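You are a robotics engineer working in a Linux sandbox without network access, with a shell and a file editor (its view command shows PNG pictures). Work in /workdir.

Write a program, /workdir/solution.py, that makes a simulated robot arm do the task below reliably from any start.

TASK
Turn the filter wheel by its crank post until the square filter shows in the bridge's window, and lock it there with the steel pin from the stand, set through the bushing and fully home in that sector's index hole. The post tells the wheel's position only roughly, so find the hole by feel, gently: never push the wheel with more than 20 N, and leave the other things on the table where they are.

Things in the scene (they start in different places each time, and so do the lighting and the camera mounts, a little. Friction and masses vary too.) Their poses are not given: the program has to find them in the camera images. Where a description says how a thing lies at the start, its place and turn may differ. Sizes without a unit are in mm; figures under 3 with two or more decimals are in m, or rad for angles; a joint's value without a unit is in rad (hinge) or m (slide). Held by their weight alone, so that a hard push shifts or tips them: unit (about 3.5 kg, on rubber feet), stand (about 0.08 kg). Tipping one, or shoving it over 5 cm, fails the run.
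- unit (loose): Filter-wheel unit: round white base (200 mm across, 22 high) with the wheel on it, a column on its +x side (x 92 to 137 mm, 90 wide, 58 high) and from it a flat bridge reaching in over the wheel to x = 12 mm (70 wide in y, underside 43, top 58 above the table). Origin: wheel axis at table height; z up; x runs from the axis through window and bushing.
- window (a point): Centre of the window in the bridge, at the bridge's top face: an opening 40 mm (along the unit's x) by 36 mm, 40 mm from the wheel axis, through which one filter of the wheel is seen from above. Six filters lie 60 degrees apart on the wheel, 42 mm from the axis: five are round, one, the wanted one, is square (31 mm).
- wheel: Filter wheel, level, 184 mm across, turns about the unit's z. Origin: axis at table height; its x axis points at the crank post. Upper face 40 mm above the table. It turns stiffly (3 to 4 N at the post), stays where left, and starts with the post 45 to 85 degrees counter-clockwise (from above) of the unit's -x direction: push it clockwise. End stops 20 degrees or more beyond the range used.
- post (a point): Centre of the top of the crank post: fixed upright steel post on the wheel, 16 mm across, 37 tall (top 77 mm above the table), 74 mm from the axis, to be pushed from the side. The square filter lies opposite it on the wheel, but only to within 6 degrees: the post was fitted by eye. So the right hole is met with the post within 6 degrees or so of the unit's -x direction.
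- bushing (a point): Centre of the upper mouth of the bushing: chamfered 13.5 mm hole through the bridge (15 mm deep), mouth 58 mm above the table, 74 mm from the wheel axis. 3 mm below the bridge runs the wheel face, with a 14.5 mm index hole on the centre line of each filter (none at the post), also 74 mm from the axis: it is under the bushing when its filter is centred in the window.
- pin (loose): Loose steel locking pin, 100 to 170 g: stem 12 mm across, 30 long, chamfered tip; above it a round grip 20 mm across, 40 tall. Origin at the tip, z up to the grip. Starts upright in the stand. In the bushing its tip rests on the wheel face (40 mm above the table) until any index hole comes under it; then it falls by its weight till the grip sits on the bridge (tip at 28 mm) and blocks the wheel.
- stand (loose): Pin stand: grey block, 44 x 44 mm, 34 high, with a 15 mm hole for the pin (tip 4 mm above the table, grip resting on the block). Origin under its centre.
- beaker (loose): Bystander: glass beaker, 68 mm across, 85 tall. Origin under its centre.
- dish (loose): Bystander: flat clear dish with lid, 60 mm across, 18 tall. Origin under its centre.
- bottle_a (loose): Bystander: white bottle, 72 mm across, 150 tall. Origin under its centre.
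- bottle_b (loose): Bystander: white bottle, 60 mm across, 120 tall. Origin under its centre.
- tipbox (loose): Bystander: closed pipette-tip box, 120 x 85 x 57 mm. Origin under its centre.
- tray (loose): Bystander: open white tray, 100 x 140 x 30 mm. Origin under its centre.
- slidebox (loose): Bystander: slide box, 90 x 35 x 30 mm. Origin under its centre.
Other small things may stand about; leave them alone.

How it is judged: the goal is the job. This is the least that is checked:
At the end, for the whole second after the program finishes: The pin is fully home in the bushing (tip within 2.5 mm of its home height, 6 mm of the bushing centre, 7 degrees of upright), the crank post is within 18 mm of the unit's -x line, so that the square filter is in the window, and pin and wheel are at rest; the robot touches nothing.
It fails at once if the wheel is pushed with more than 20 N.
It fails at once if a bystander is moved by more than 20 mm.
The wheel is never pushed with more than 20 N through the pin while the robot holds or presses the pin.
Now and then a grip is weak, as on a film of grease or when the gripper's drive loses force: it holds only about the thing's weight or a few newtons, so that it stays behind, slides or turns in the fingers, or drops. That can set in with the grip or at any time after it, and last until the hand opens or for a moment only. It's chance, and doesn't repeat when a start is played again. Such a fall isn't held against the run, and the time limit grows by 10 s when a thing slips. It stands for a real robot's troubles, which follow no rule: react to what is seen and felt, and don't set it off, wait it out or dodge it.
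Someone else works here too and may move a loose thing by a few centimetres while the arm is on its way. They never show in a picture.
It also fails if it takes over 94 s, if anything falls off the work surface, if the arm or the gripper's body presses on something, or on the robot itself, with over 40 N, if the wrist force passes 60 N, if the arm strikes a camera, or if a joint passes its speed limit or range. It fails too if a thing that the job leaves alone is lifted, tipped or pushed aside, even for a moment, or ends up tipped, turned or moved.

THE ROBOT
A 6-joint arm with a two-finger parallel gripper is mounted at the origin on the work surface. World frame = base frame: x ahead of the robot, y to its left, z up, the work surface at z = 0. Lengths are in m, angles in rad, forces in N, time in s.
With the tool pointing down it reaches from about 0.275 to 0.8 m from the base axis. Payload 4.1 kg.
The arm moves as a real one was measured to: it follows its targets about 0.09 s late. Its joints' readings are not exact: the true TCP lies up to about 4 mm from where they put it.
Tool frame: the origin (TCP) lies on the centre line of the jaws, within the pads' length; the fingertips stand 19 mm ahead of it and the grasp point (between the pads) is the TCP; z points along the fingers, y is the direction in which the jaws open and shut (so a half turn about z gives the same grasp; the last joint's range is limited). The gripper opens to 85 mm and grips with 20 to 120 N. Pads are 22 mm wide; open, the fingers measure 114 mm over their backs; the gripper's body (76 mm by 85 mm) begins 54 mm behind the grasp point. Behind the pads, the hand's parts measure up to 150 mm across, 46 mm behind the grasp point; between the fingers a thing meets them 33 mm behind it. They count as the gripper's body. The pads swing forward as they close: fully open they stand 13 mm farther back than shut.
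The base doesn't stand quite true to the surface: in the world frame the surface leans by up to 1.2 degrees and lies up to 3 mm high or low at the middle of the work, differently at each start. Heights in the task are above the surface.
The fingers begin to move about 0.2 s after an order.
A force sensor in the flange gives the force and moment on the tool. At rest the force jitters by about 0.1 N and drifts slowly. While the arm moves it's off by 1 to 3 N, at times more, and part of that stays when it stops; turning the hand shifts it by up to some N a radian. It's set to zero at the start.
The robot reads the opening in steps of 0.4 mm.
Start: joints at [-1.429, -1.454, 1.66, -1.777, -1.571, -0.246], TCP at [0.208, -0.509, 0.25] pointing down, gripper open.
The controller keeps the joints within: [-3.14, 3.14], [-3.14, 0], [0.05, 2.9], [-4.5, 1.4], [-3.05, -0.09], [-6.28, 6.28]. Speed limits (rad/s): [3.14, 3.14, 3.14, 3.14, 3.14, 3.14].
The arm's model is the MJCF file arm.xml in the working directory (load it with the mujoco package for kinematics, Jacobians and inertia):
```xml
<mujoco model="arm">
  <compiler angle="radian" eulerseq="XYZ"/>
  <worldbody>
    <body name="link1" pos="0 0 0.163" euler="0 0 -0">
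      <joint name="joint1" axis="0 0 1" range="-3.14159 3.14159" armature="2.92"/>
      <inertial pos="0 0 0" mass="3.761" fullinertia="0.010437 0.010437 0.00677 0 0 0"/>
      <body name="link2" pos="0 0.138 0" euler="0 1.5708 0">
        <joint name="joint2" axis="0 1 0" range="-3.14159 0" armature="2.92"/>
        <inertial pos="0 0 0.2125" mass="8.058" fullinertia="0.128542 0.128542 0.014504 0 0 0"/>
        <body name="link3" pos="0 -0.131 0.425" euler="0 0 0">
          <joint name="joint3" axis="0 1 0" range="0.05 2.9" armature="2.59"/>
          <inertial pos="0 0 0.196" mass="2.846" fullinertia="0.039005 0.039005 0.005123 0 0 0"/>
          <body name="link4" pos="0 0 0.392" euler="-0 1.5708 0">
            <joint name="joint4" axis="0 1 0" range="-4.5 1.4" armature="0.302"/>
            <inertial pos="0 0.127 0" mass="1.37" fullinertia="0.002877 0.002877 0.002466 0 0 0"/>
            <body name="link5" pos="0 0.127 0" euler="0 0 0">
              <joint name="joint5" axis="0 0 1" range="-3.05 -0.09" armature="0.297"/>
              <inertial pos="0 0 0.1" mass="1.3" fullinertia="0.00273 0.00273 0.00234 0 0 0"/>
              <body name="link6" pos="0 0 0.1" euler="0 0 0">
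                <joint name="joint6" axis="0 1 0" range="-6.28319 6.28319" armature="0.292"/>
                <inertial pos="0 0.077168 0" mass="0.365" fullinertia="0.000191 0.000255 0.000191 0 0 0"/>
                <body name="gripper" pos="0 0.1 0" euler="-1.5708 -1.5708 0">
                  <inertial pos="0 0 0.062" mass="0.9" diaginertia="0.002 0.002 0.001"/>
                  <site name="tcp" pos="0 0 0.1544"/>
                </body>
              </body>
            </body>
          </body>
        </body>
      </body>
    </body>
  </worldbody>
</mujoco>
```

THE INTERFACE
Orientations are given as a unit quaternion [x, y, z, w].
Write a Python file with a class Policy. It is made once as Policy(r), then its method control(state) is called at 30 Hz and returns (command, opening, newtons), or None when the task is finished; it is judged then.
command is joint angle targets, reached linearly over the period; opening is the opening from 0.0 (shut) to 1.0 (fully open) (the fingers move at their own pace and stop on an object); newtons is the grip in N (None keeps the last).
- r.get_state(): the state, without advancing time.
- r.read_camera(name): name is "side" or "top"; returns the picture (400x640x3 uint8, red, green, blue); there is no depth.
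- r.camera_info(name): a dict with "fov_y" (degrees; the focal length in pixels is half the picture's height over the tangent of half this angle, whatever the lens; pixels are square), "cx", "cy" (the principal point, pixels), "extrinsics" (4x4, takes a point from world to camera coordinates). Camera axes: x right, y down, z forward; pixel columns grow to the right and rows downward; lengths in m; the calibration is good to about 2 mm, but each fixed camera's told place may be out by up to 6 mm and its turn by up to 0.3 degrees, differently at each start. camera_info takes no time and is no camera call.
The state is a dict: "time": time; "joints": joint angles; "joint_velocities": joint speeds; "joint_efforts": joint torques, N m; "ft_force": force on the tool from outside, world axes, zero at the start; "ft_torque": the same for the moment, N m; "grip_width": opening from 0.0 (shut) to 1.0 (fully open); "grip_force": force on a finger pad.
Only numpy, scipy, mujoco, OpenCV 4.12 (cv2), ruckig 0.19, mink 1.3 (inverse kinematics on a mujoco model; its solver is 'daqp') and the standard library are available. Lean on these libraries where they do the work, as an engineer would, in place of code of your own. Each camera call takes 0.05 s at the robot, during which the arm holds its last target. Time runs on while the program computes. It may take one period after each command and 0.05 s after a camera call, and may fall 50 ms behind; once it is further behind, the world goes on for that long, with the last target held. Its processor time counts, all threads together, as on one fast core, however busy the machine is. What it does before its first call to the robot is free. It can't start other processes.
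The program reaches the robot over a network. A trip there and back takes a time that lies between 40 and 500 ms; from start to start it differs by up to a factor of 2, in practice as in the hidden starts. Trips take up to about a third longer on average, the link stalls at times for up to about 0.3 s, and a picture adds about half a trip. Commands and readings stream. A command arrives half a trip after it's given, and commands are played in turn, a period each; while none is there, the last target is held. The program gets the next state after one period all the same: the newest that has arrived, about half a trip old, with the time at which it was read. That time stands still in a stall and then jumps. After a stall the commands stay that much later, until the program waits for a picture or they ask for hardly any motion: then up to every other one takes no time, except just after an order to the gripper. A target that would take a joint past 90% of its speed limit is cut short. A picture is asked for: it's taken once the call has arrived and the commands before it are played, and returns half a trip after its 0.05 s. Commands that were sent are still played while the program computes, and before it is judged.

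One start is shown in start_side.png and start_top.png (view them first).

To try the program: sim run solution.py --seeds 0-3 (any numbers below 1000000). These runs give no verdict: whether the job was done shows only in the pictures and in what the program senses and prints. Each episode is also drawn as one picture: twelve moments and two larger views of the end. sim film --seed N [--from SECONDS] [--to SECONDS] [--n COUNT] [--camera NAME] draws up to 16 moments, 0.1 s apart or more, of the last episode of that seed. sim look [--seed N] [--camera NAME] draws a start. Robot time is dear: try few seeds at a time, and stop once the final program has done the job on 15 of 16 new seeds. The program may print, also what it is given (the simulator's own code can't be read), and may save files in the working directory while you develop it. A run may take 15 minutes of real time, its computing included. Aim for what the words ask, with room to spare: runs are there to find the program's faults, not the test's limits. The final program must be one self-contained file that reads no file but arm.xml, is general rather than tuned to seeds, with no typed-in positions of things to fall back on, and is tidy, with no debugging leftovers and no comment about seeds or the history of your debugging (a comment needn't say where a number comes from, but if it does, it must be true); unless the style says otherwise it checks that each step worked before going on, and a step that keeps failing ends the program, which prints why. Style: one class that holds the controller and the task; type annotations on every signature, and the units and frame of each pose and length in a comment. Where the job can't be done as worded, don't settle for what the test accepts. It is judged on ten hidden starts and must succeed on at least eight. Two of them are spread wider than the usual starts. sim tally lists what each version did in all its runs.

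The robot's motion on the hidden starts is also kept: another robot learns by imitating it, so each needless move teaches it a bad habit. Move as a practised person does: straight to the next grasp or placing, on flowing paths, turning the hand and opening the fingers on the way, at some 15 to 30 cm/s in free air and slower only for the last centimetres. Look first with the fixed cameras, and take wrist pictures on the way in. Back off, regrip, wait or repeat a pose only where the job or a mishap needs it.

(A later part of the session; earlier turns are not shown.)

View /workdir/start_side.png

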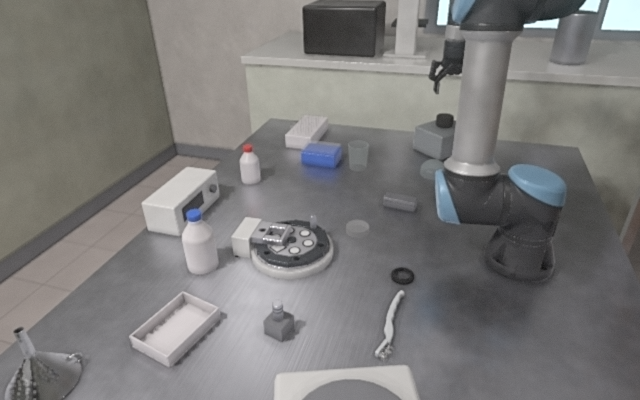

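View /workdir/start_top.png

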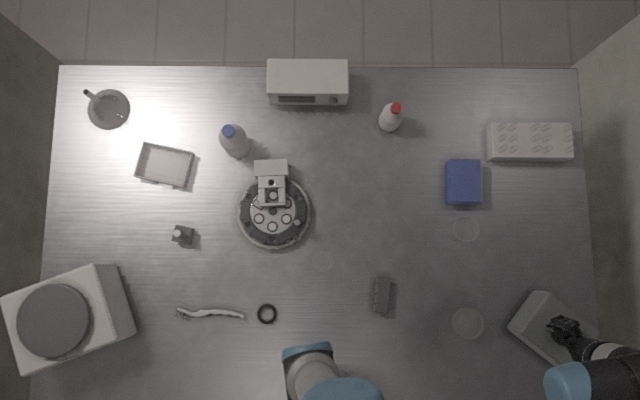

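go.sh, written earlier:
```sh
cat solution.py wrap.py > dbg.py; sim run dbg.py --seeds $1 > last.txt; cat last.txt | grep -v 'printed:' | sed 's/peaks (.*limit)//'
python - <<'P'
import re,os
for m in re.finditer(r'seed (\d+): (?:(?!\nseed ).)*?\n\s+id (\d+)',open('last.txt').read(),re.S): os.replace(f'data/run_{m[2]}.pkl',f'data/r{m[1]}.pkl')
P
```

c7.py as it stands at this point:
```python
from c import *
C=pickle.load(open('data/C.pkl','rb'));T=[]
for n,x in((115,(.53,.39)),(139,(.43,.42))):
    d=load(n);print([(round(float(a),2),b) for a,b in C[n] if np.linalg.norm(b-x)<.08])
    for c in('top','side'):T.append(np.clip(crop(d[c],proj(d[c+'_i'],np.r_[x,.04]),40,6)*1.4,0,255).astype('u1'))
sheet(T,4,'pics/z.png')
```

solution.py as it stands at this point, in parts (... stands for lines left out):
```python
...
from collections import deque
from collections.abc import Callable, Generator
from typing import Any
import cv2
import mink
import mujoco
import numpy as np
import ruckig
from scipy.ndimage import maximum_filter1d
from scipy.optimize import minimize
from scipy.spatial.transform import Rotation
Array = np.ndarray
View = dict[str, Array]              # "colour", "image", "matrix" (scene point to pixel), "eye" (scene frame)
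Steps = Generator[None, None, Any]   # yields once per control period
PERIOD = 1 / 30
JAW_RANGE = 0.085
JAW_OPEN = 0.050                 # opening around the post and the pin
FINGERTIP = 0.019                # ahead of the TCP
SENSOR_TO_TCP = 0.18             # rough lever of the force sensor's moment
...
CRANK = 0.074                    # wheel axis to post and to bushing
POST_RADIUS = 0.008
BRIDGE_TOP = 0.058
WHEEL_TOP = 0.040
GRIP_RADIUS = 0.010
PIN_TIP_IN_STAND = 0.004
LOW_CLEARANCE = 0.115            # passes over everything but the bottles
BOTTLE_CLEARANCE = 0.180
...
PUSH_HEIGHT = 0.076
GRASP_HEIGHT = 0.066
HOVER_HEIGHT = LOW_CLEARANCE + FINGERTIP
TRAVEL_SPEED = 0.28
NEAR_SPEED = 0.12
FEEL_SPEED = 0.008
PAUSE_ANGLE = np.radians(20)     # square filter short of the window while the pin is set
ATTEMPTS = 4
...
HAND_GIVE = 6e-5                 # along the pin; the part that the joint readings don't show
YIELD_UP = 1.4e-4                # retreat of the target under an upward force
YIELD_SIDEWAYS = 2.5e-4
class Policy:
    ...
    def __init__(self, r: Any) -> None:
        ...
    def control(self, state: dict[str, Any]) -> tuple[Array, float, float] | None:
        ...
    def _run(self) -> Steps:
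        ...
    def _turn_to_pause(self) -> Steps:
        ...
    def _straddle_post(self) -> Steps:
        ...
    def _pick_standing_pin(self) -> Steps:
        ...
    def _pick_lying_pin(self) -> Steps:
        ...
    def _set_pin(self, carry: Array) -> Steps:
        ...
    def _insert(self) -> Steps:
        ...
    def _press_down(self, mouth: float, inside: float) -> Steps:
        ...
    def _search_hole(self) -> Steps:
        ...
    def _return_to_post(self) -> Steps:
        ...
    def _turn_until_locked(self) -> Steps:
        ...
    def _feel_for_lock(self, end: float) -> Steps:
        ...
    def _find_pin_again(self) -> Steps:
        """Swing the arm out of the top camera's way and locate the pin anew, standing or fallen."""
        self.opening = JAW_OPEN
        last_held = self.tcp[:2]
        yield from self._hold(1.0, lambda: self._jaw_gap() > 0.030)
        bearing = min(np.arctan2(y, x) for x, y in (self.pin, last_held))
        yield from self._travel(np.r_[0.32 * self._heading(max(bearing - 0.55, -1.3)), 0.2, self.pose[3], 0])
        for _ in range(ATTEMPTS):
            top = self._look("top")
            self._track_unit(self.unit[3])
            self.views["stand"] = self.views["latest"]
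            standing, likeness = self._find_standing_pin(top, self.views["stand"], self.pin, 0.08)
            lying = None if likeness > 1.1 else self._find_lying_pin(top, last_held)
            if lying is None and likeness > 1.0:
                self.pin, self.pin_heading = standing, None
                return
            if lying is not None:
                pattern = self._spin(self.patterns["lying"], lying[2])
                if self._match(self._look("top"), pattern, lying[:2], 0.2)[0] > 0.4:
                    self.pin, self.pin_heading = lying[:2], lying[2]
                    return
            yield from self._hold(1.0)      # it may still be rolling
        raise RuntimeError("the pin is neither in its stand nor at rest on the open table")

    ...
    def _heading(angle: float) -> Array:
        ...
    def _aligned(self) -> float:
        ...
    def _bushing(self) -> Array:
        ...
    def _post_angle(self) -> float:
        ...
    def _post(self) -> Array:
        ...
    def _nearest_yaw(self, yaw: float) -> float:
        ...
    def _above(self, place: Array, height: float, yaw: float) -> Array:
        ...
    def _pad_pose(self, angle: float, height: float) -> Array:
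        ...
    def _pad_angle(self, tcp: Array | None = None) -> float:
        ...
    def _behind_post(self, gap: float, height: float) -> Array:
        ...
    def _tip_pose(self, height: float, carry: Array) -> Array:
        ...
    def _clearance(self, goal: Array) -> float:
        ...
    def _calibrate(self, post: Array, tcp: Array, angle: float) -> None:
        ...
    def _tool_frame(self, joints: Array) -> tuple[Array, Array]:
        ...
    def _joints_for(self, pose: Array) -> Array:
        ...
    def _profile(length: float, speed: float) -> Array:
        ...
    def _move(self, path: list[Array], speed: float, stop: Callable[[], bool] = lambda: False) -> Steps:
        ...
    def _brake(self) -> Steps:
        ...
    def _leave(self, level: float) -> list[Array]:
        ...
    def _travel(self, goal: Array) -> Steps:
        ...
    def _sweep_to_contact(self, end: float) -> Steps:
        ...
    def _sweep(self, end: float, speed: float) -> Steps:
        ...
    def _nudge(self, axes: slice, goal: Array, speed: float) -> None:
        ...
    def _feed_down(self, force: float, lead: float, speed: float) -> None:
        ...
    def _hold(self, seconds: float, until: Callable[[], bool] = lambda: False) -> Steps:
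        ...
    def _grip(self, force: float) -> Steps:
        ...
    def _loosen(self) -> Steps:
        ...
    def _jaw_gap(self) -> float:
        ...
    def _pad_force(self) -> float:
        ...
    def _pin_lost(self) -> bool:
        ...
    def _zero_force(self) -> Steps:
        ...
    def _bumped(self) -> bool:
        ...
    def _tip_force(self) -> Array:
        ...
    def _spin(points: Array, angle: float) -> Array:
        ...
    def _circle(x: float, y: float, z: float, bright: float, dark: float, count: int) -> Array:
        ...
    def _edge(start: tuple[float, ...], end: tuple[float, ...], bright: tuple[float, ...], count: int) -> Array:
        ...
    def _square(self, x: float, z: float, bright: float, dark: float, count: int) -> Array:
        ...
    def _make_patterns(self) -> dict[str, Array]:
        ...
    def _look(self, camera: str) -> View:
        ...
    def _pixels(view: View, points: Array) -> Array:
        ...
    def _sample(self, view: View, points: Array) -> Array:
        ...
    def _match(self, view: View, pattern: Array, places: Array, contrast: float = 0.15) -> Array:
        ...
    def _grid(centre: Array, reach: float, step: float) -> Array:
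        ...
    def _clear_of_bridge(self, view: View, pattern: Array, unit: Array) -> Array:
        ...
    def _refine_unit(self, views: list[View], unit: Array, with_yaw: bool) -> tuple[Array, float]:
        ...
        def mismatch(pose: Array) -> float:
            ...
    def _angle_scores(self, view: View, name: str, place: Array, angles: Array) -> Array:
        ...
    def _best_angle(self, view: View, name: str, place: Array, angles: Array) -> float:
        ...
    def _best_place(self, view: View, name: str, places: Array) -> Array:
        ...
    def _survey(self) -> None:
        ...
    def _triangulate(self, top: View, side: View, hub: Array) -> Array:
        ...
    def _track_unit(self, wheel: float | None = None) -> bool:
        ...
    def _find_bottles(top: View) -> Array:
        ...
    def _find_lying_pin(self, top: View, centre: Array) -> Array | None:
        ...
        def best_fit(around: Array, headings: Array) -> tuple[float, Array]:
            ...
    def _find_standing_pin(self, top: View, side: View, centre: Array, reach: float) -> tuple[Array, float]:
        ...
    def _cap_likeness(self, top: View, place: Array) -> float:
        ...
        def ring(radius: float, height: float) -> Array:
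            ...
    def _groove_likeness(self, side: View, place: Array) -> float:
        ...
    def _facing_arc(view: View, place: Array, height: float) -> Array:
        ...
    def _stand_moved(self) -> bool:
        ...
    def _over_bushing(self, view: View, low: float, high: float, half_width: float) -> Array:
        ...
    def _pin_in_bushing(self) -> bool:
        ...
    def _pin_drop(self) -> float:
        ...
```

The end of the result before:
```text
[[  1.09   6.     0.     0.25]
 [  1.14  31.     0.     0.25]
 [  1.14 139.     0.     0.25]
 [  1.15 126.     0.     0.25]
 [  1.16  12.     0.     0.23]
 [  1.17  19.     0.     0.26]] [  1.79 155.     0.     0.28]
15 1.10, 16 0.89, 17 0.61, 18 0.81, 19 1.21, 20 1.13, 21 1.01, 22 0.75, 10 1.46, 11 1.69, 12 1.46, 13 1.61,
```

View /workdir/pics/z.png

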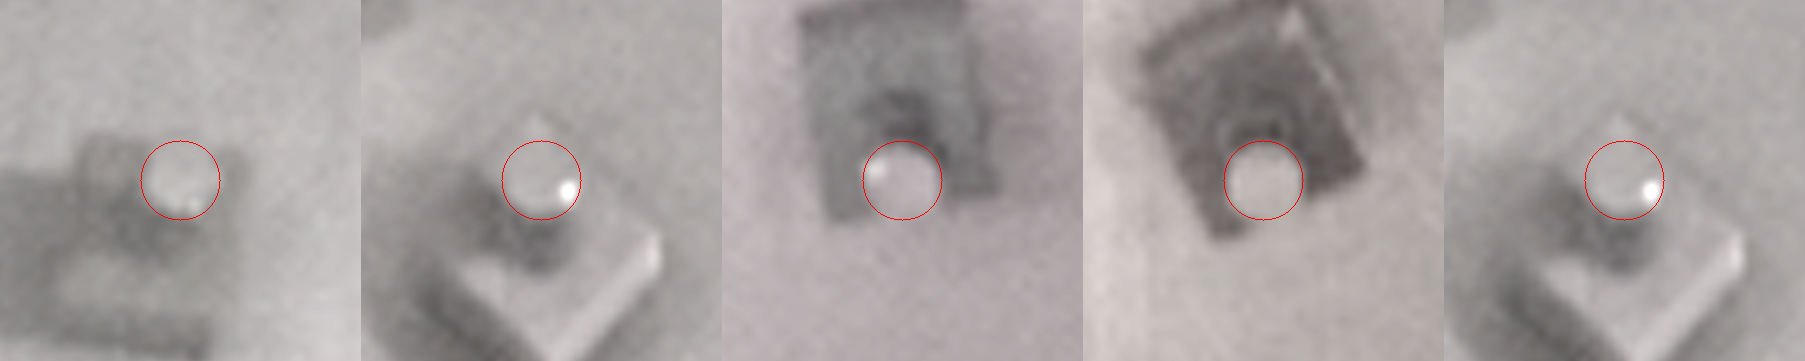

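```bash
cd /workdir; sed -i 's/likeness > 1.1 else/likeness > 1.3 else/; s/likeness > 1.0:/likeness > 1.05:/' solution.py
sim run solution.py --seeds 115,139 | grep -v -e printed: -e drawn | sed 's/peaks (.*limit)//'
bash go.sh 15,22 inj.py | grep -v -e drawn -e calib -e track
sim run solution.py --seeds 200-215 > final.txt; grep -v -e printed: -e drawn final.txt | sed 's/peaks (.*limit)//'
python - <<'E'
import re,cv2,numpy as np
T=[]
for f in re.findall(r'picture: (\S+)',open('final.txt').read()):
    im=cv2.imread(f)[675:];T.append(np.hstack([cv2.resize(im[100:330,190:400],None,fx=1.1,fy=1.1),cv2.resize(im[140:310,790:1010],(327,253))]))
cv2.imwrite('pics/z.png',np.vstack([np.hstack(T[i:i+4]) for i in range(0,16,4)]))
E
```

View /workdir/pics/z.png

```text
seed 115: ran (28.72 s, 0.23 s of it while the program computed)
  : {'wrist_N': 8.75, 'joint_speed': 0.35}
    Done: the square filter is in the window and the pin locks the wheel.
seed 139: ran (29.15 s, 0.23 s of it while the program computed)
  : {'wrist_N': 8.96, 'joint_speed': 0.29}
    Done: the square filter is in the window and the pin locks the wheel.
2 run
seed 15: ran (48.73 s, 1.27 s of it while the program computed)
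  : {'wrist_N': 11.15, 'joint_speed': 0.55}
    11.7 inject at +0.95
    13.7 REFIND
    16.5 refound [  93.3 -173.4]
    39.9 pressed in [ -1.2  -0.4 -14.8] [-2.1 -0.3  0.2]
    46.0 lock True -3.1
    46.9 drop 12
    Done: the square filter is in the window and the pin locks the wheel.
    id 88085
seed 22: ran (47.1 s, 1.11 s of it while the program computed)
  : {'wrist_N': 19.58, 'joint_speed': 0.6}
    11.5 inject at +0.70
    13.3 REFIND
    16.2 refound [60.8 89.1]
    38.4 pressed in [  0.9  -0.  -15. ] [ 1.2 -0.1  1.4]
    44.5 lock True -2.9
    45.4 drop 12
    Done: the square filter is in the window and the pin locks the wheel.
    id 74615
2 run
seed 200: ran (25.99 s, 0.29 s of it while the program computed)
  : {'wrist_N': 11.51, 'joint_speed': 0.31}
    Done: the square filter is in the window and the pin locks the wheel.
seed 201: ran (27.59 s, 0.3 s of it while the program computed)
  : {'wrist_N': 10.18, 'joint_speed': 0.28}
    Done: the square filter is in the window and the pin locks the wheel.
seed 202: ran (28.22 s, 0.26 s of it while the program computed)
  : {'wrist_N': 9.29, 'joint_speed': 0.3}
    Done: the square filter is in the window and the pin locks the wheel.
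seed 203: ran (34.74 s, 0.32 s of it while the program computed)
  : {'wrist_N': 9.67, 'joint_speed': 0.33}; upsets: ['unit was moved 23 mm at 3.4 s']
    Done: the square filter is in the window and the pin locks the wheel.
seed 204: ran (26.38 s, 0.28 s of it while the program computed)
  : {'wrist_N': 11.55, 'joint_speed': 0.4}
    Done: the square filter is in the window and the pin locks the wheel.
seed 205: ran (26.24 s, 0.28 s of it while the program computed)
  : {'wrist_N': 10.99, 'joint_speed': 0.31}; upsets: ['unit was moved 21 mm at 3.0 s']
    Done: the square filter is in the window and the pin locks the wheel.
seed 206: ran (26.76 s, 0.28 s of it while the program computed)
  : {'wrist_N': 8.83, 'joint_speed': 0.29}; upsets: ['unit was moved 22 mm at 3.2 s']
    Done: the square filter is in the window and the pin locks the wheel.
seed 207: ran (27.59 s, 0.3 s of it while the program computed)
  : {'wrist_N': 10.67, 'joint_speed': 0.28}; upsets: ['unit was moved 16 mm at 2.4 s']
    Done: the square filter is in the window and the pin locks the wheel.
seed 208: ran (25.52 s, 0.28 s of it while the program computed)
  : {'wrist_N': 10.97, 'joint_speed': 0.29}
    Done: the square filter is in the window and the pin locks the wheel.
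seed 209: ran (23.94 s, 0.28 s of it while the program computed)
  : {'wrist_N': 10.56, 'joint_speed': 0.36}
    Done: the square filter is in the window and the pin locks the wheel.
seed 210: ran (27.22 s, 0.28 s of it while the program computed)
  : {'wrist_N': 10.0, 'joint_speed': 0.33}; upsets: ['unit was moved 23 mm at 2.7 s']
    Done: the square filter is in the window and the pin locks the wheel.
seed 211: ran (27.15 s, 0.31 s of it while the program computed)
  : {'wrist_N': 10.65, 'joint_speed': 0.29}; upsets: ['unit was moved 22 mm at 2.8 s']
    Done: the square filter is in the window and the pin locks the wheel.
seed 212: ran (27.27 s, 0.28 s of it while the program computed)
  : {'wrist_N': 12.4, 'joint_speed': 0.29}
    Done: the square filter is in the window and the pin locks the wheel.
seed 213: ran (25.02 s, 0.27 s of it while the program computed)
  : {'wrist_N': 9.97, 'joint_speed': 0.3}
    Done: the square filter is in the window and the pin locks the wheel.
seed 214: ran (32.37 s, 0.3 s of it while the program computed)
  : {'wrist_N': 9.84, 'joint_speed': 0.27}; upsets: ['unit was moved 24 mm at 2.9 s']
    Done: the square filter is in the window and the pin locks the wheel.
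seed 215: ran (28.47 s, 0.28 s of it while the program computed)
  : {'wrist_N': 9.94, 'joint_speed': 0.28}; upsets: ['unit was moved 25 mm at 2.5 s']
    Done: the square filter is in the window and the pin locks the wheel.
16 run
```

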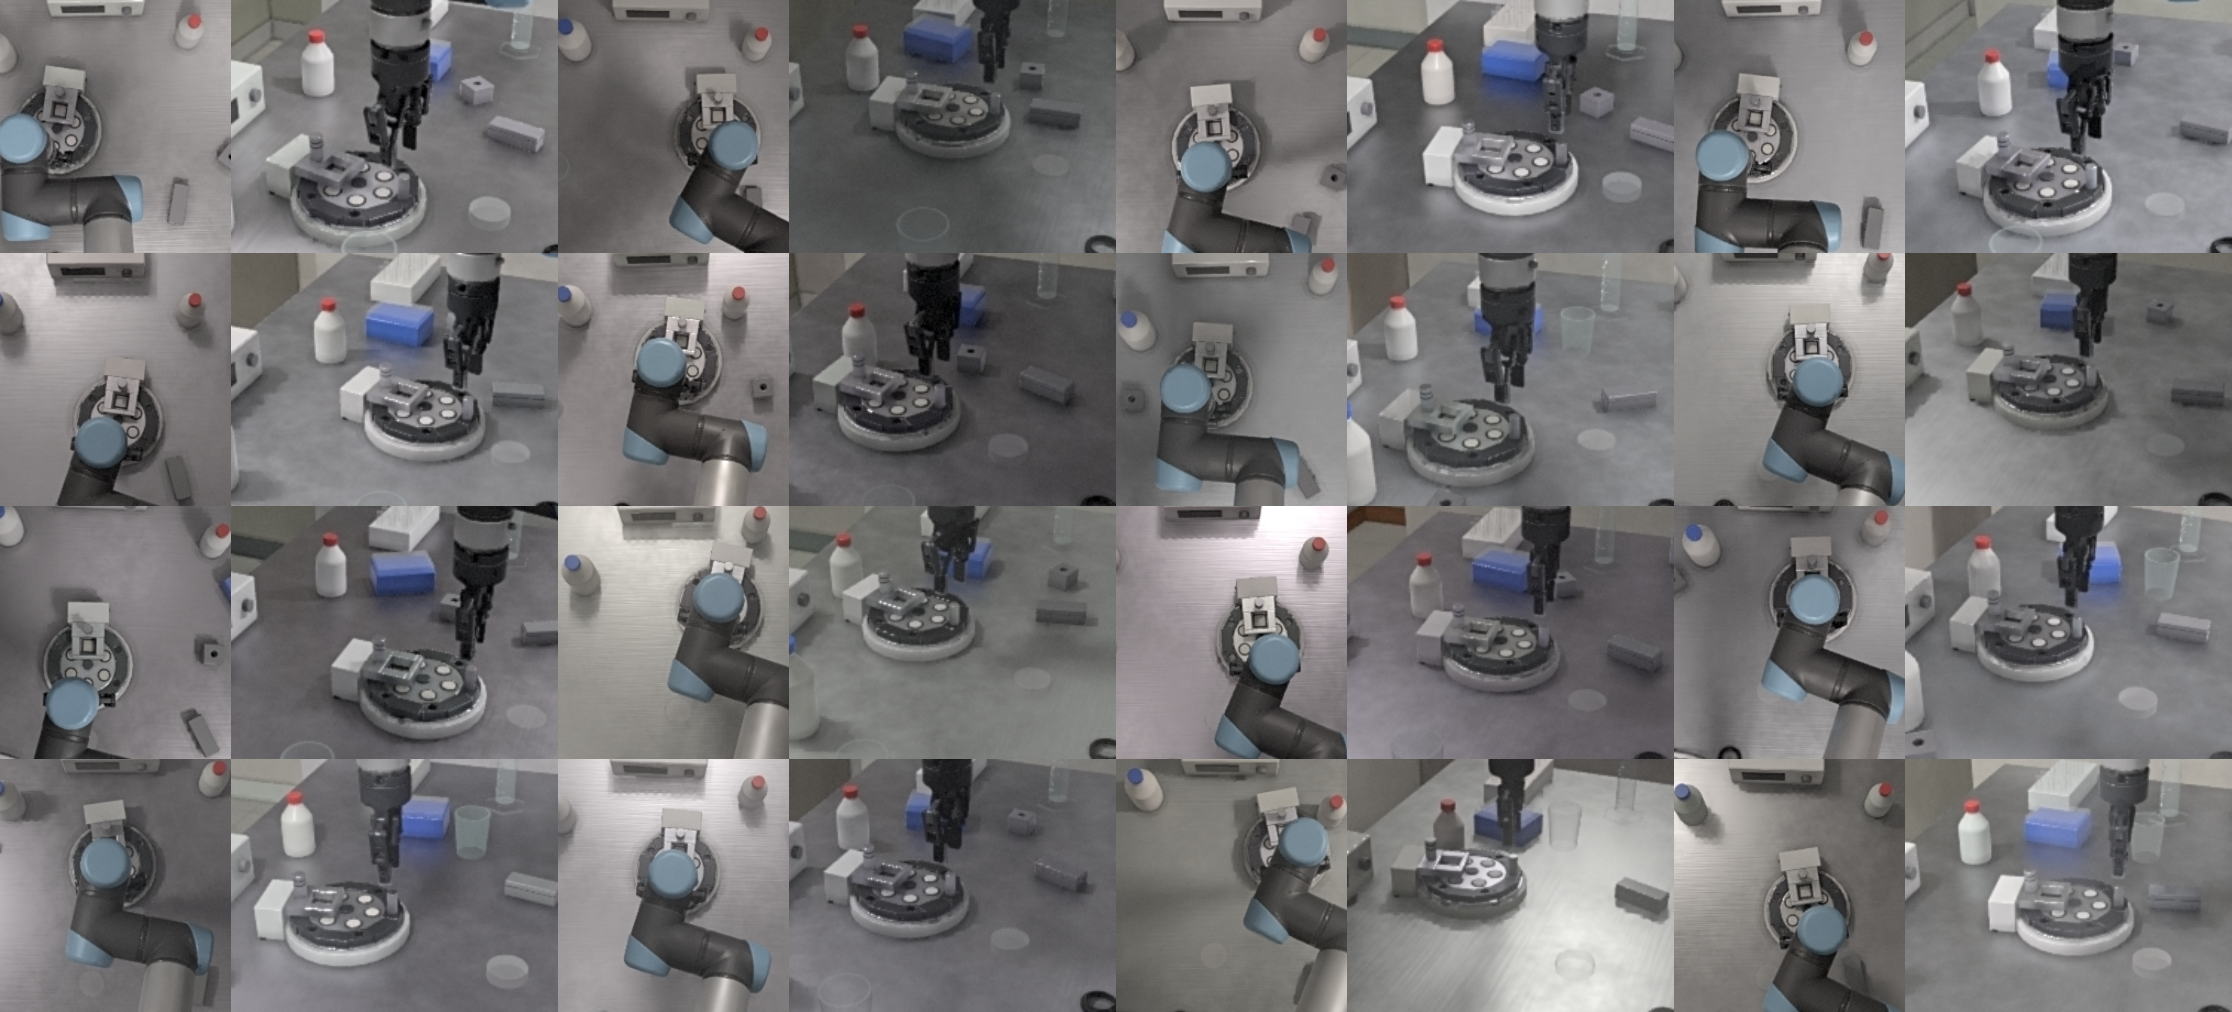

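```bash
cd /workdir; sim tally; grep -n -i -e seed -e debug -e pickle -e 'open(' solution.py; grep -c '^class ' solution.py; wc -l solution.py; mkdir -p dev; mv $(ls *.py | grep -v '^solution.py$') *.sh *.txt data data_ok dev/; rm -rf __pycache__; ls
```

```text
versions 1-2: 24 runs
version 3, exp_.py: 1 runs, on seeds 0; peak wrist force 12 N, highest fall 0 mm, largest shift of a thing to be left alone 2 mm
version 4, dbg.py: 3 runs, on seeds 0-2; peak wrist force 14 N, highest fall 4 mm, largest shift of a thing to be left alone 0 mm
version 5, dbg.py: 12 runs, on seeds 3-14; peak wrist force 12 N, highest fall 4 mm, largest shift of a thing to be left alone 3 mm
version 6, dbg.py: 6 runs, on seeds 15-20; peak wrist force 10 N, highest fall 81 mm, largest shift of a thing to be left alone 17 mm
version 7, dbg.py: 4 runs, on seeds 15,18,21-22; peak wrist force 39 N, highest fall 98 mm, largest shift of a thing to be left alone 3 mm
version 8, dbg.py: 4 runs, on seeds 10-13; peak wrist force 15 N, highest fall 39 mm, largest shift of a thing to be left alone 3 mm
version 9, dbg.py: 2 runs, on seeds 15,21; peak wrist force 21 N, highest fall 90 mm, largest shift of a thing to be left alone 0 mm
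version 10, dbg.py: 8 runs, on seeds 30-37; peak wrist force 18 N, highest fall 3 mm, largest shift of a thing to be left alone 1 mm
version 11, solution.py: 16 runs, on seeds 100-115; peak wrist force 65 N, highest fall 3 mm, largest shift of a thing to be left alone 6 mm
version 12, probe.py: 41 runs, on seeds 115-155; peak wrist force 0 N, highest fall 0 mm, largest shift of a thing to be left alone 0 mm
version 13, solution.py as it stands: 18 runs, on seeds 115,139,200-215; peak wrist force 12 N, highest fall 4 mm, largest shift of a thing to be left alone 2 mm
version 14, dbg.py: 2 runs, on seeds 15,22; peak wrist force 20 N, highest fall 90 mm, largest shift of a thing to be left alone 0 mm
1
931 solution.py
arm.xml
dev
pics
solution.py
start_side.png
start_top.png
```

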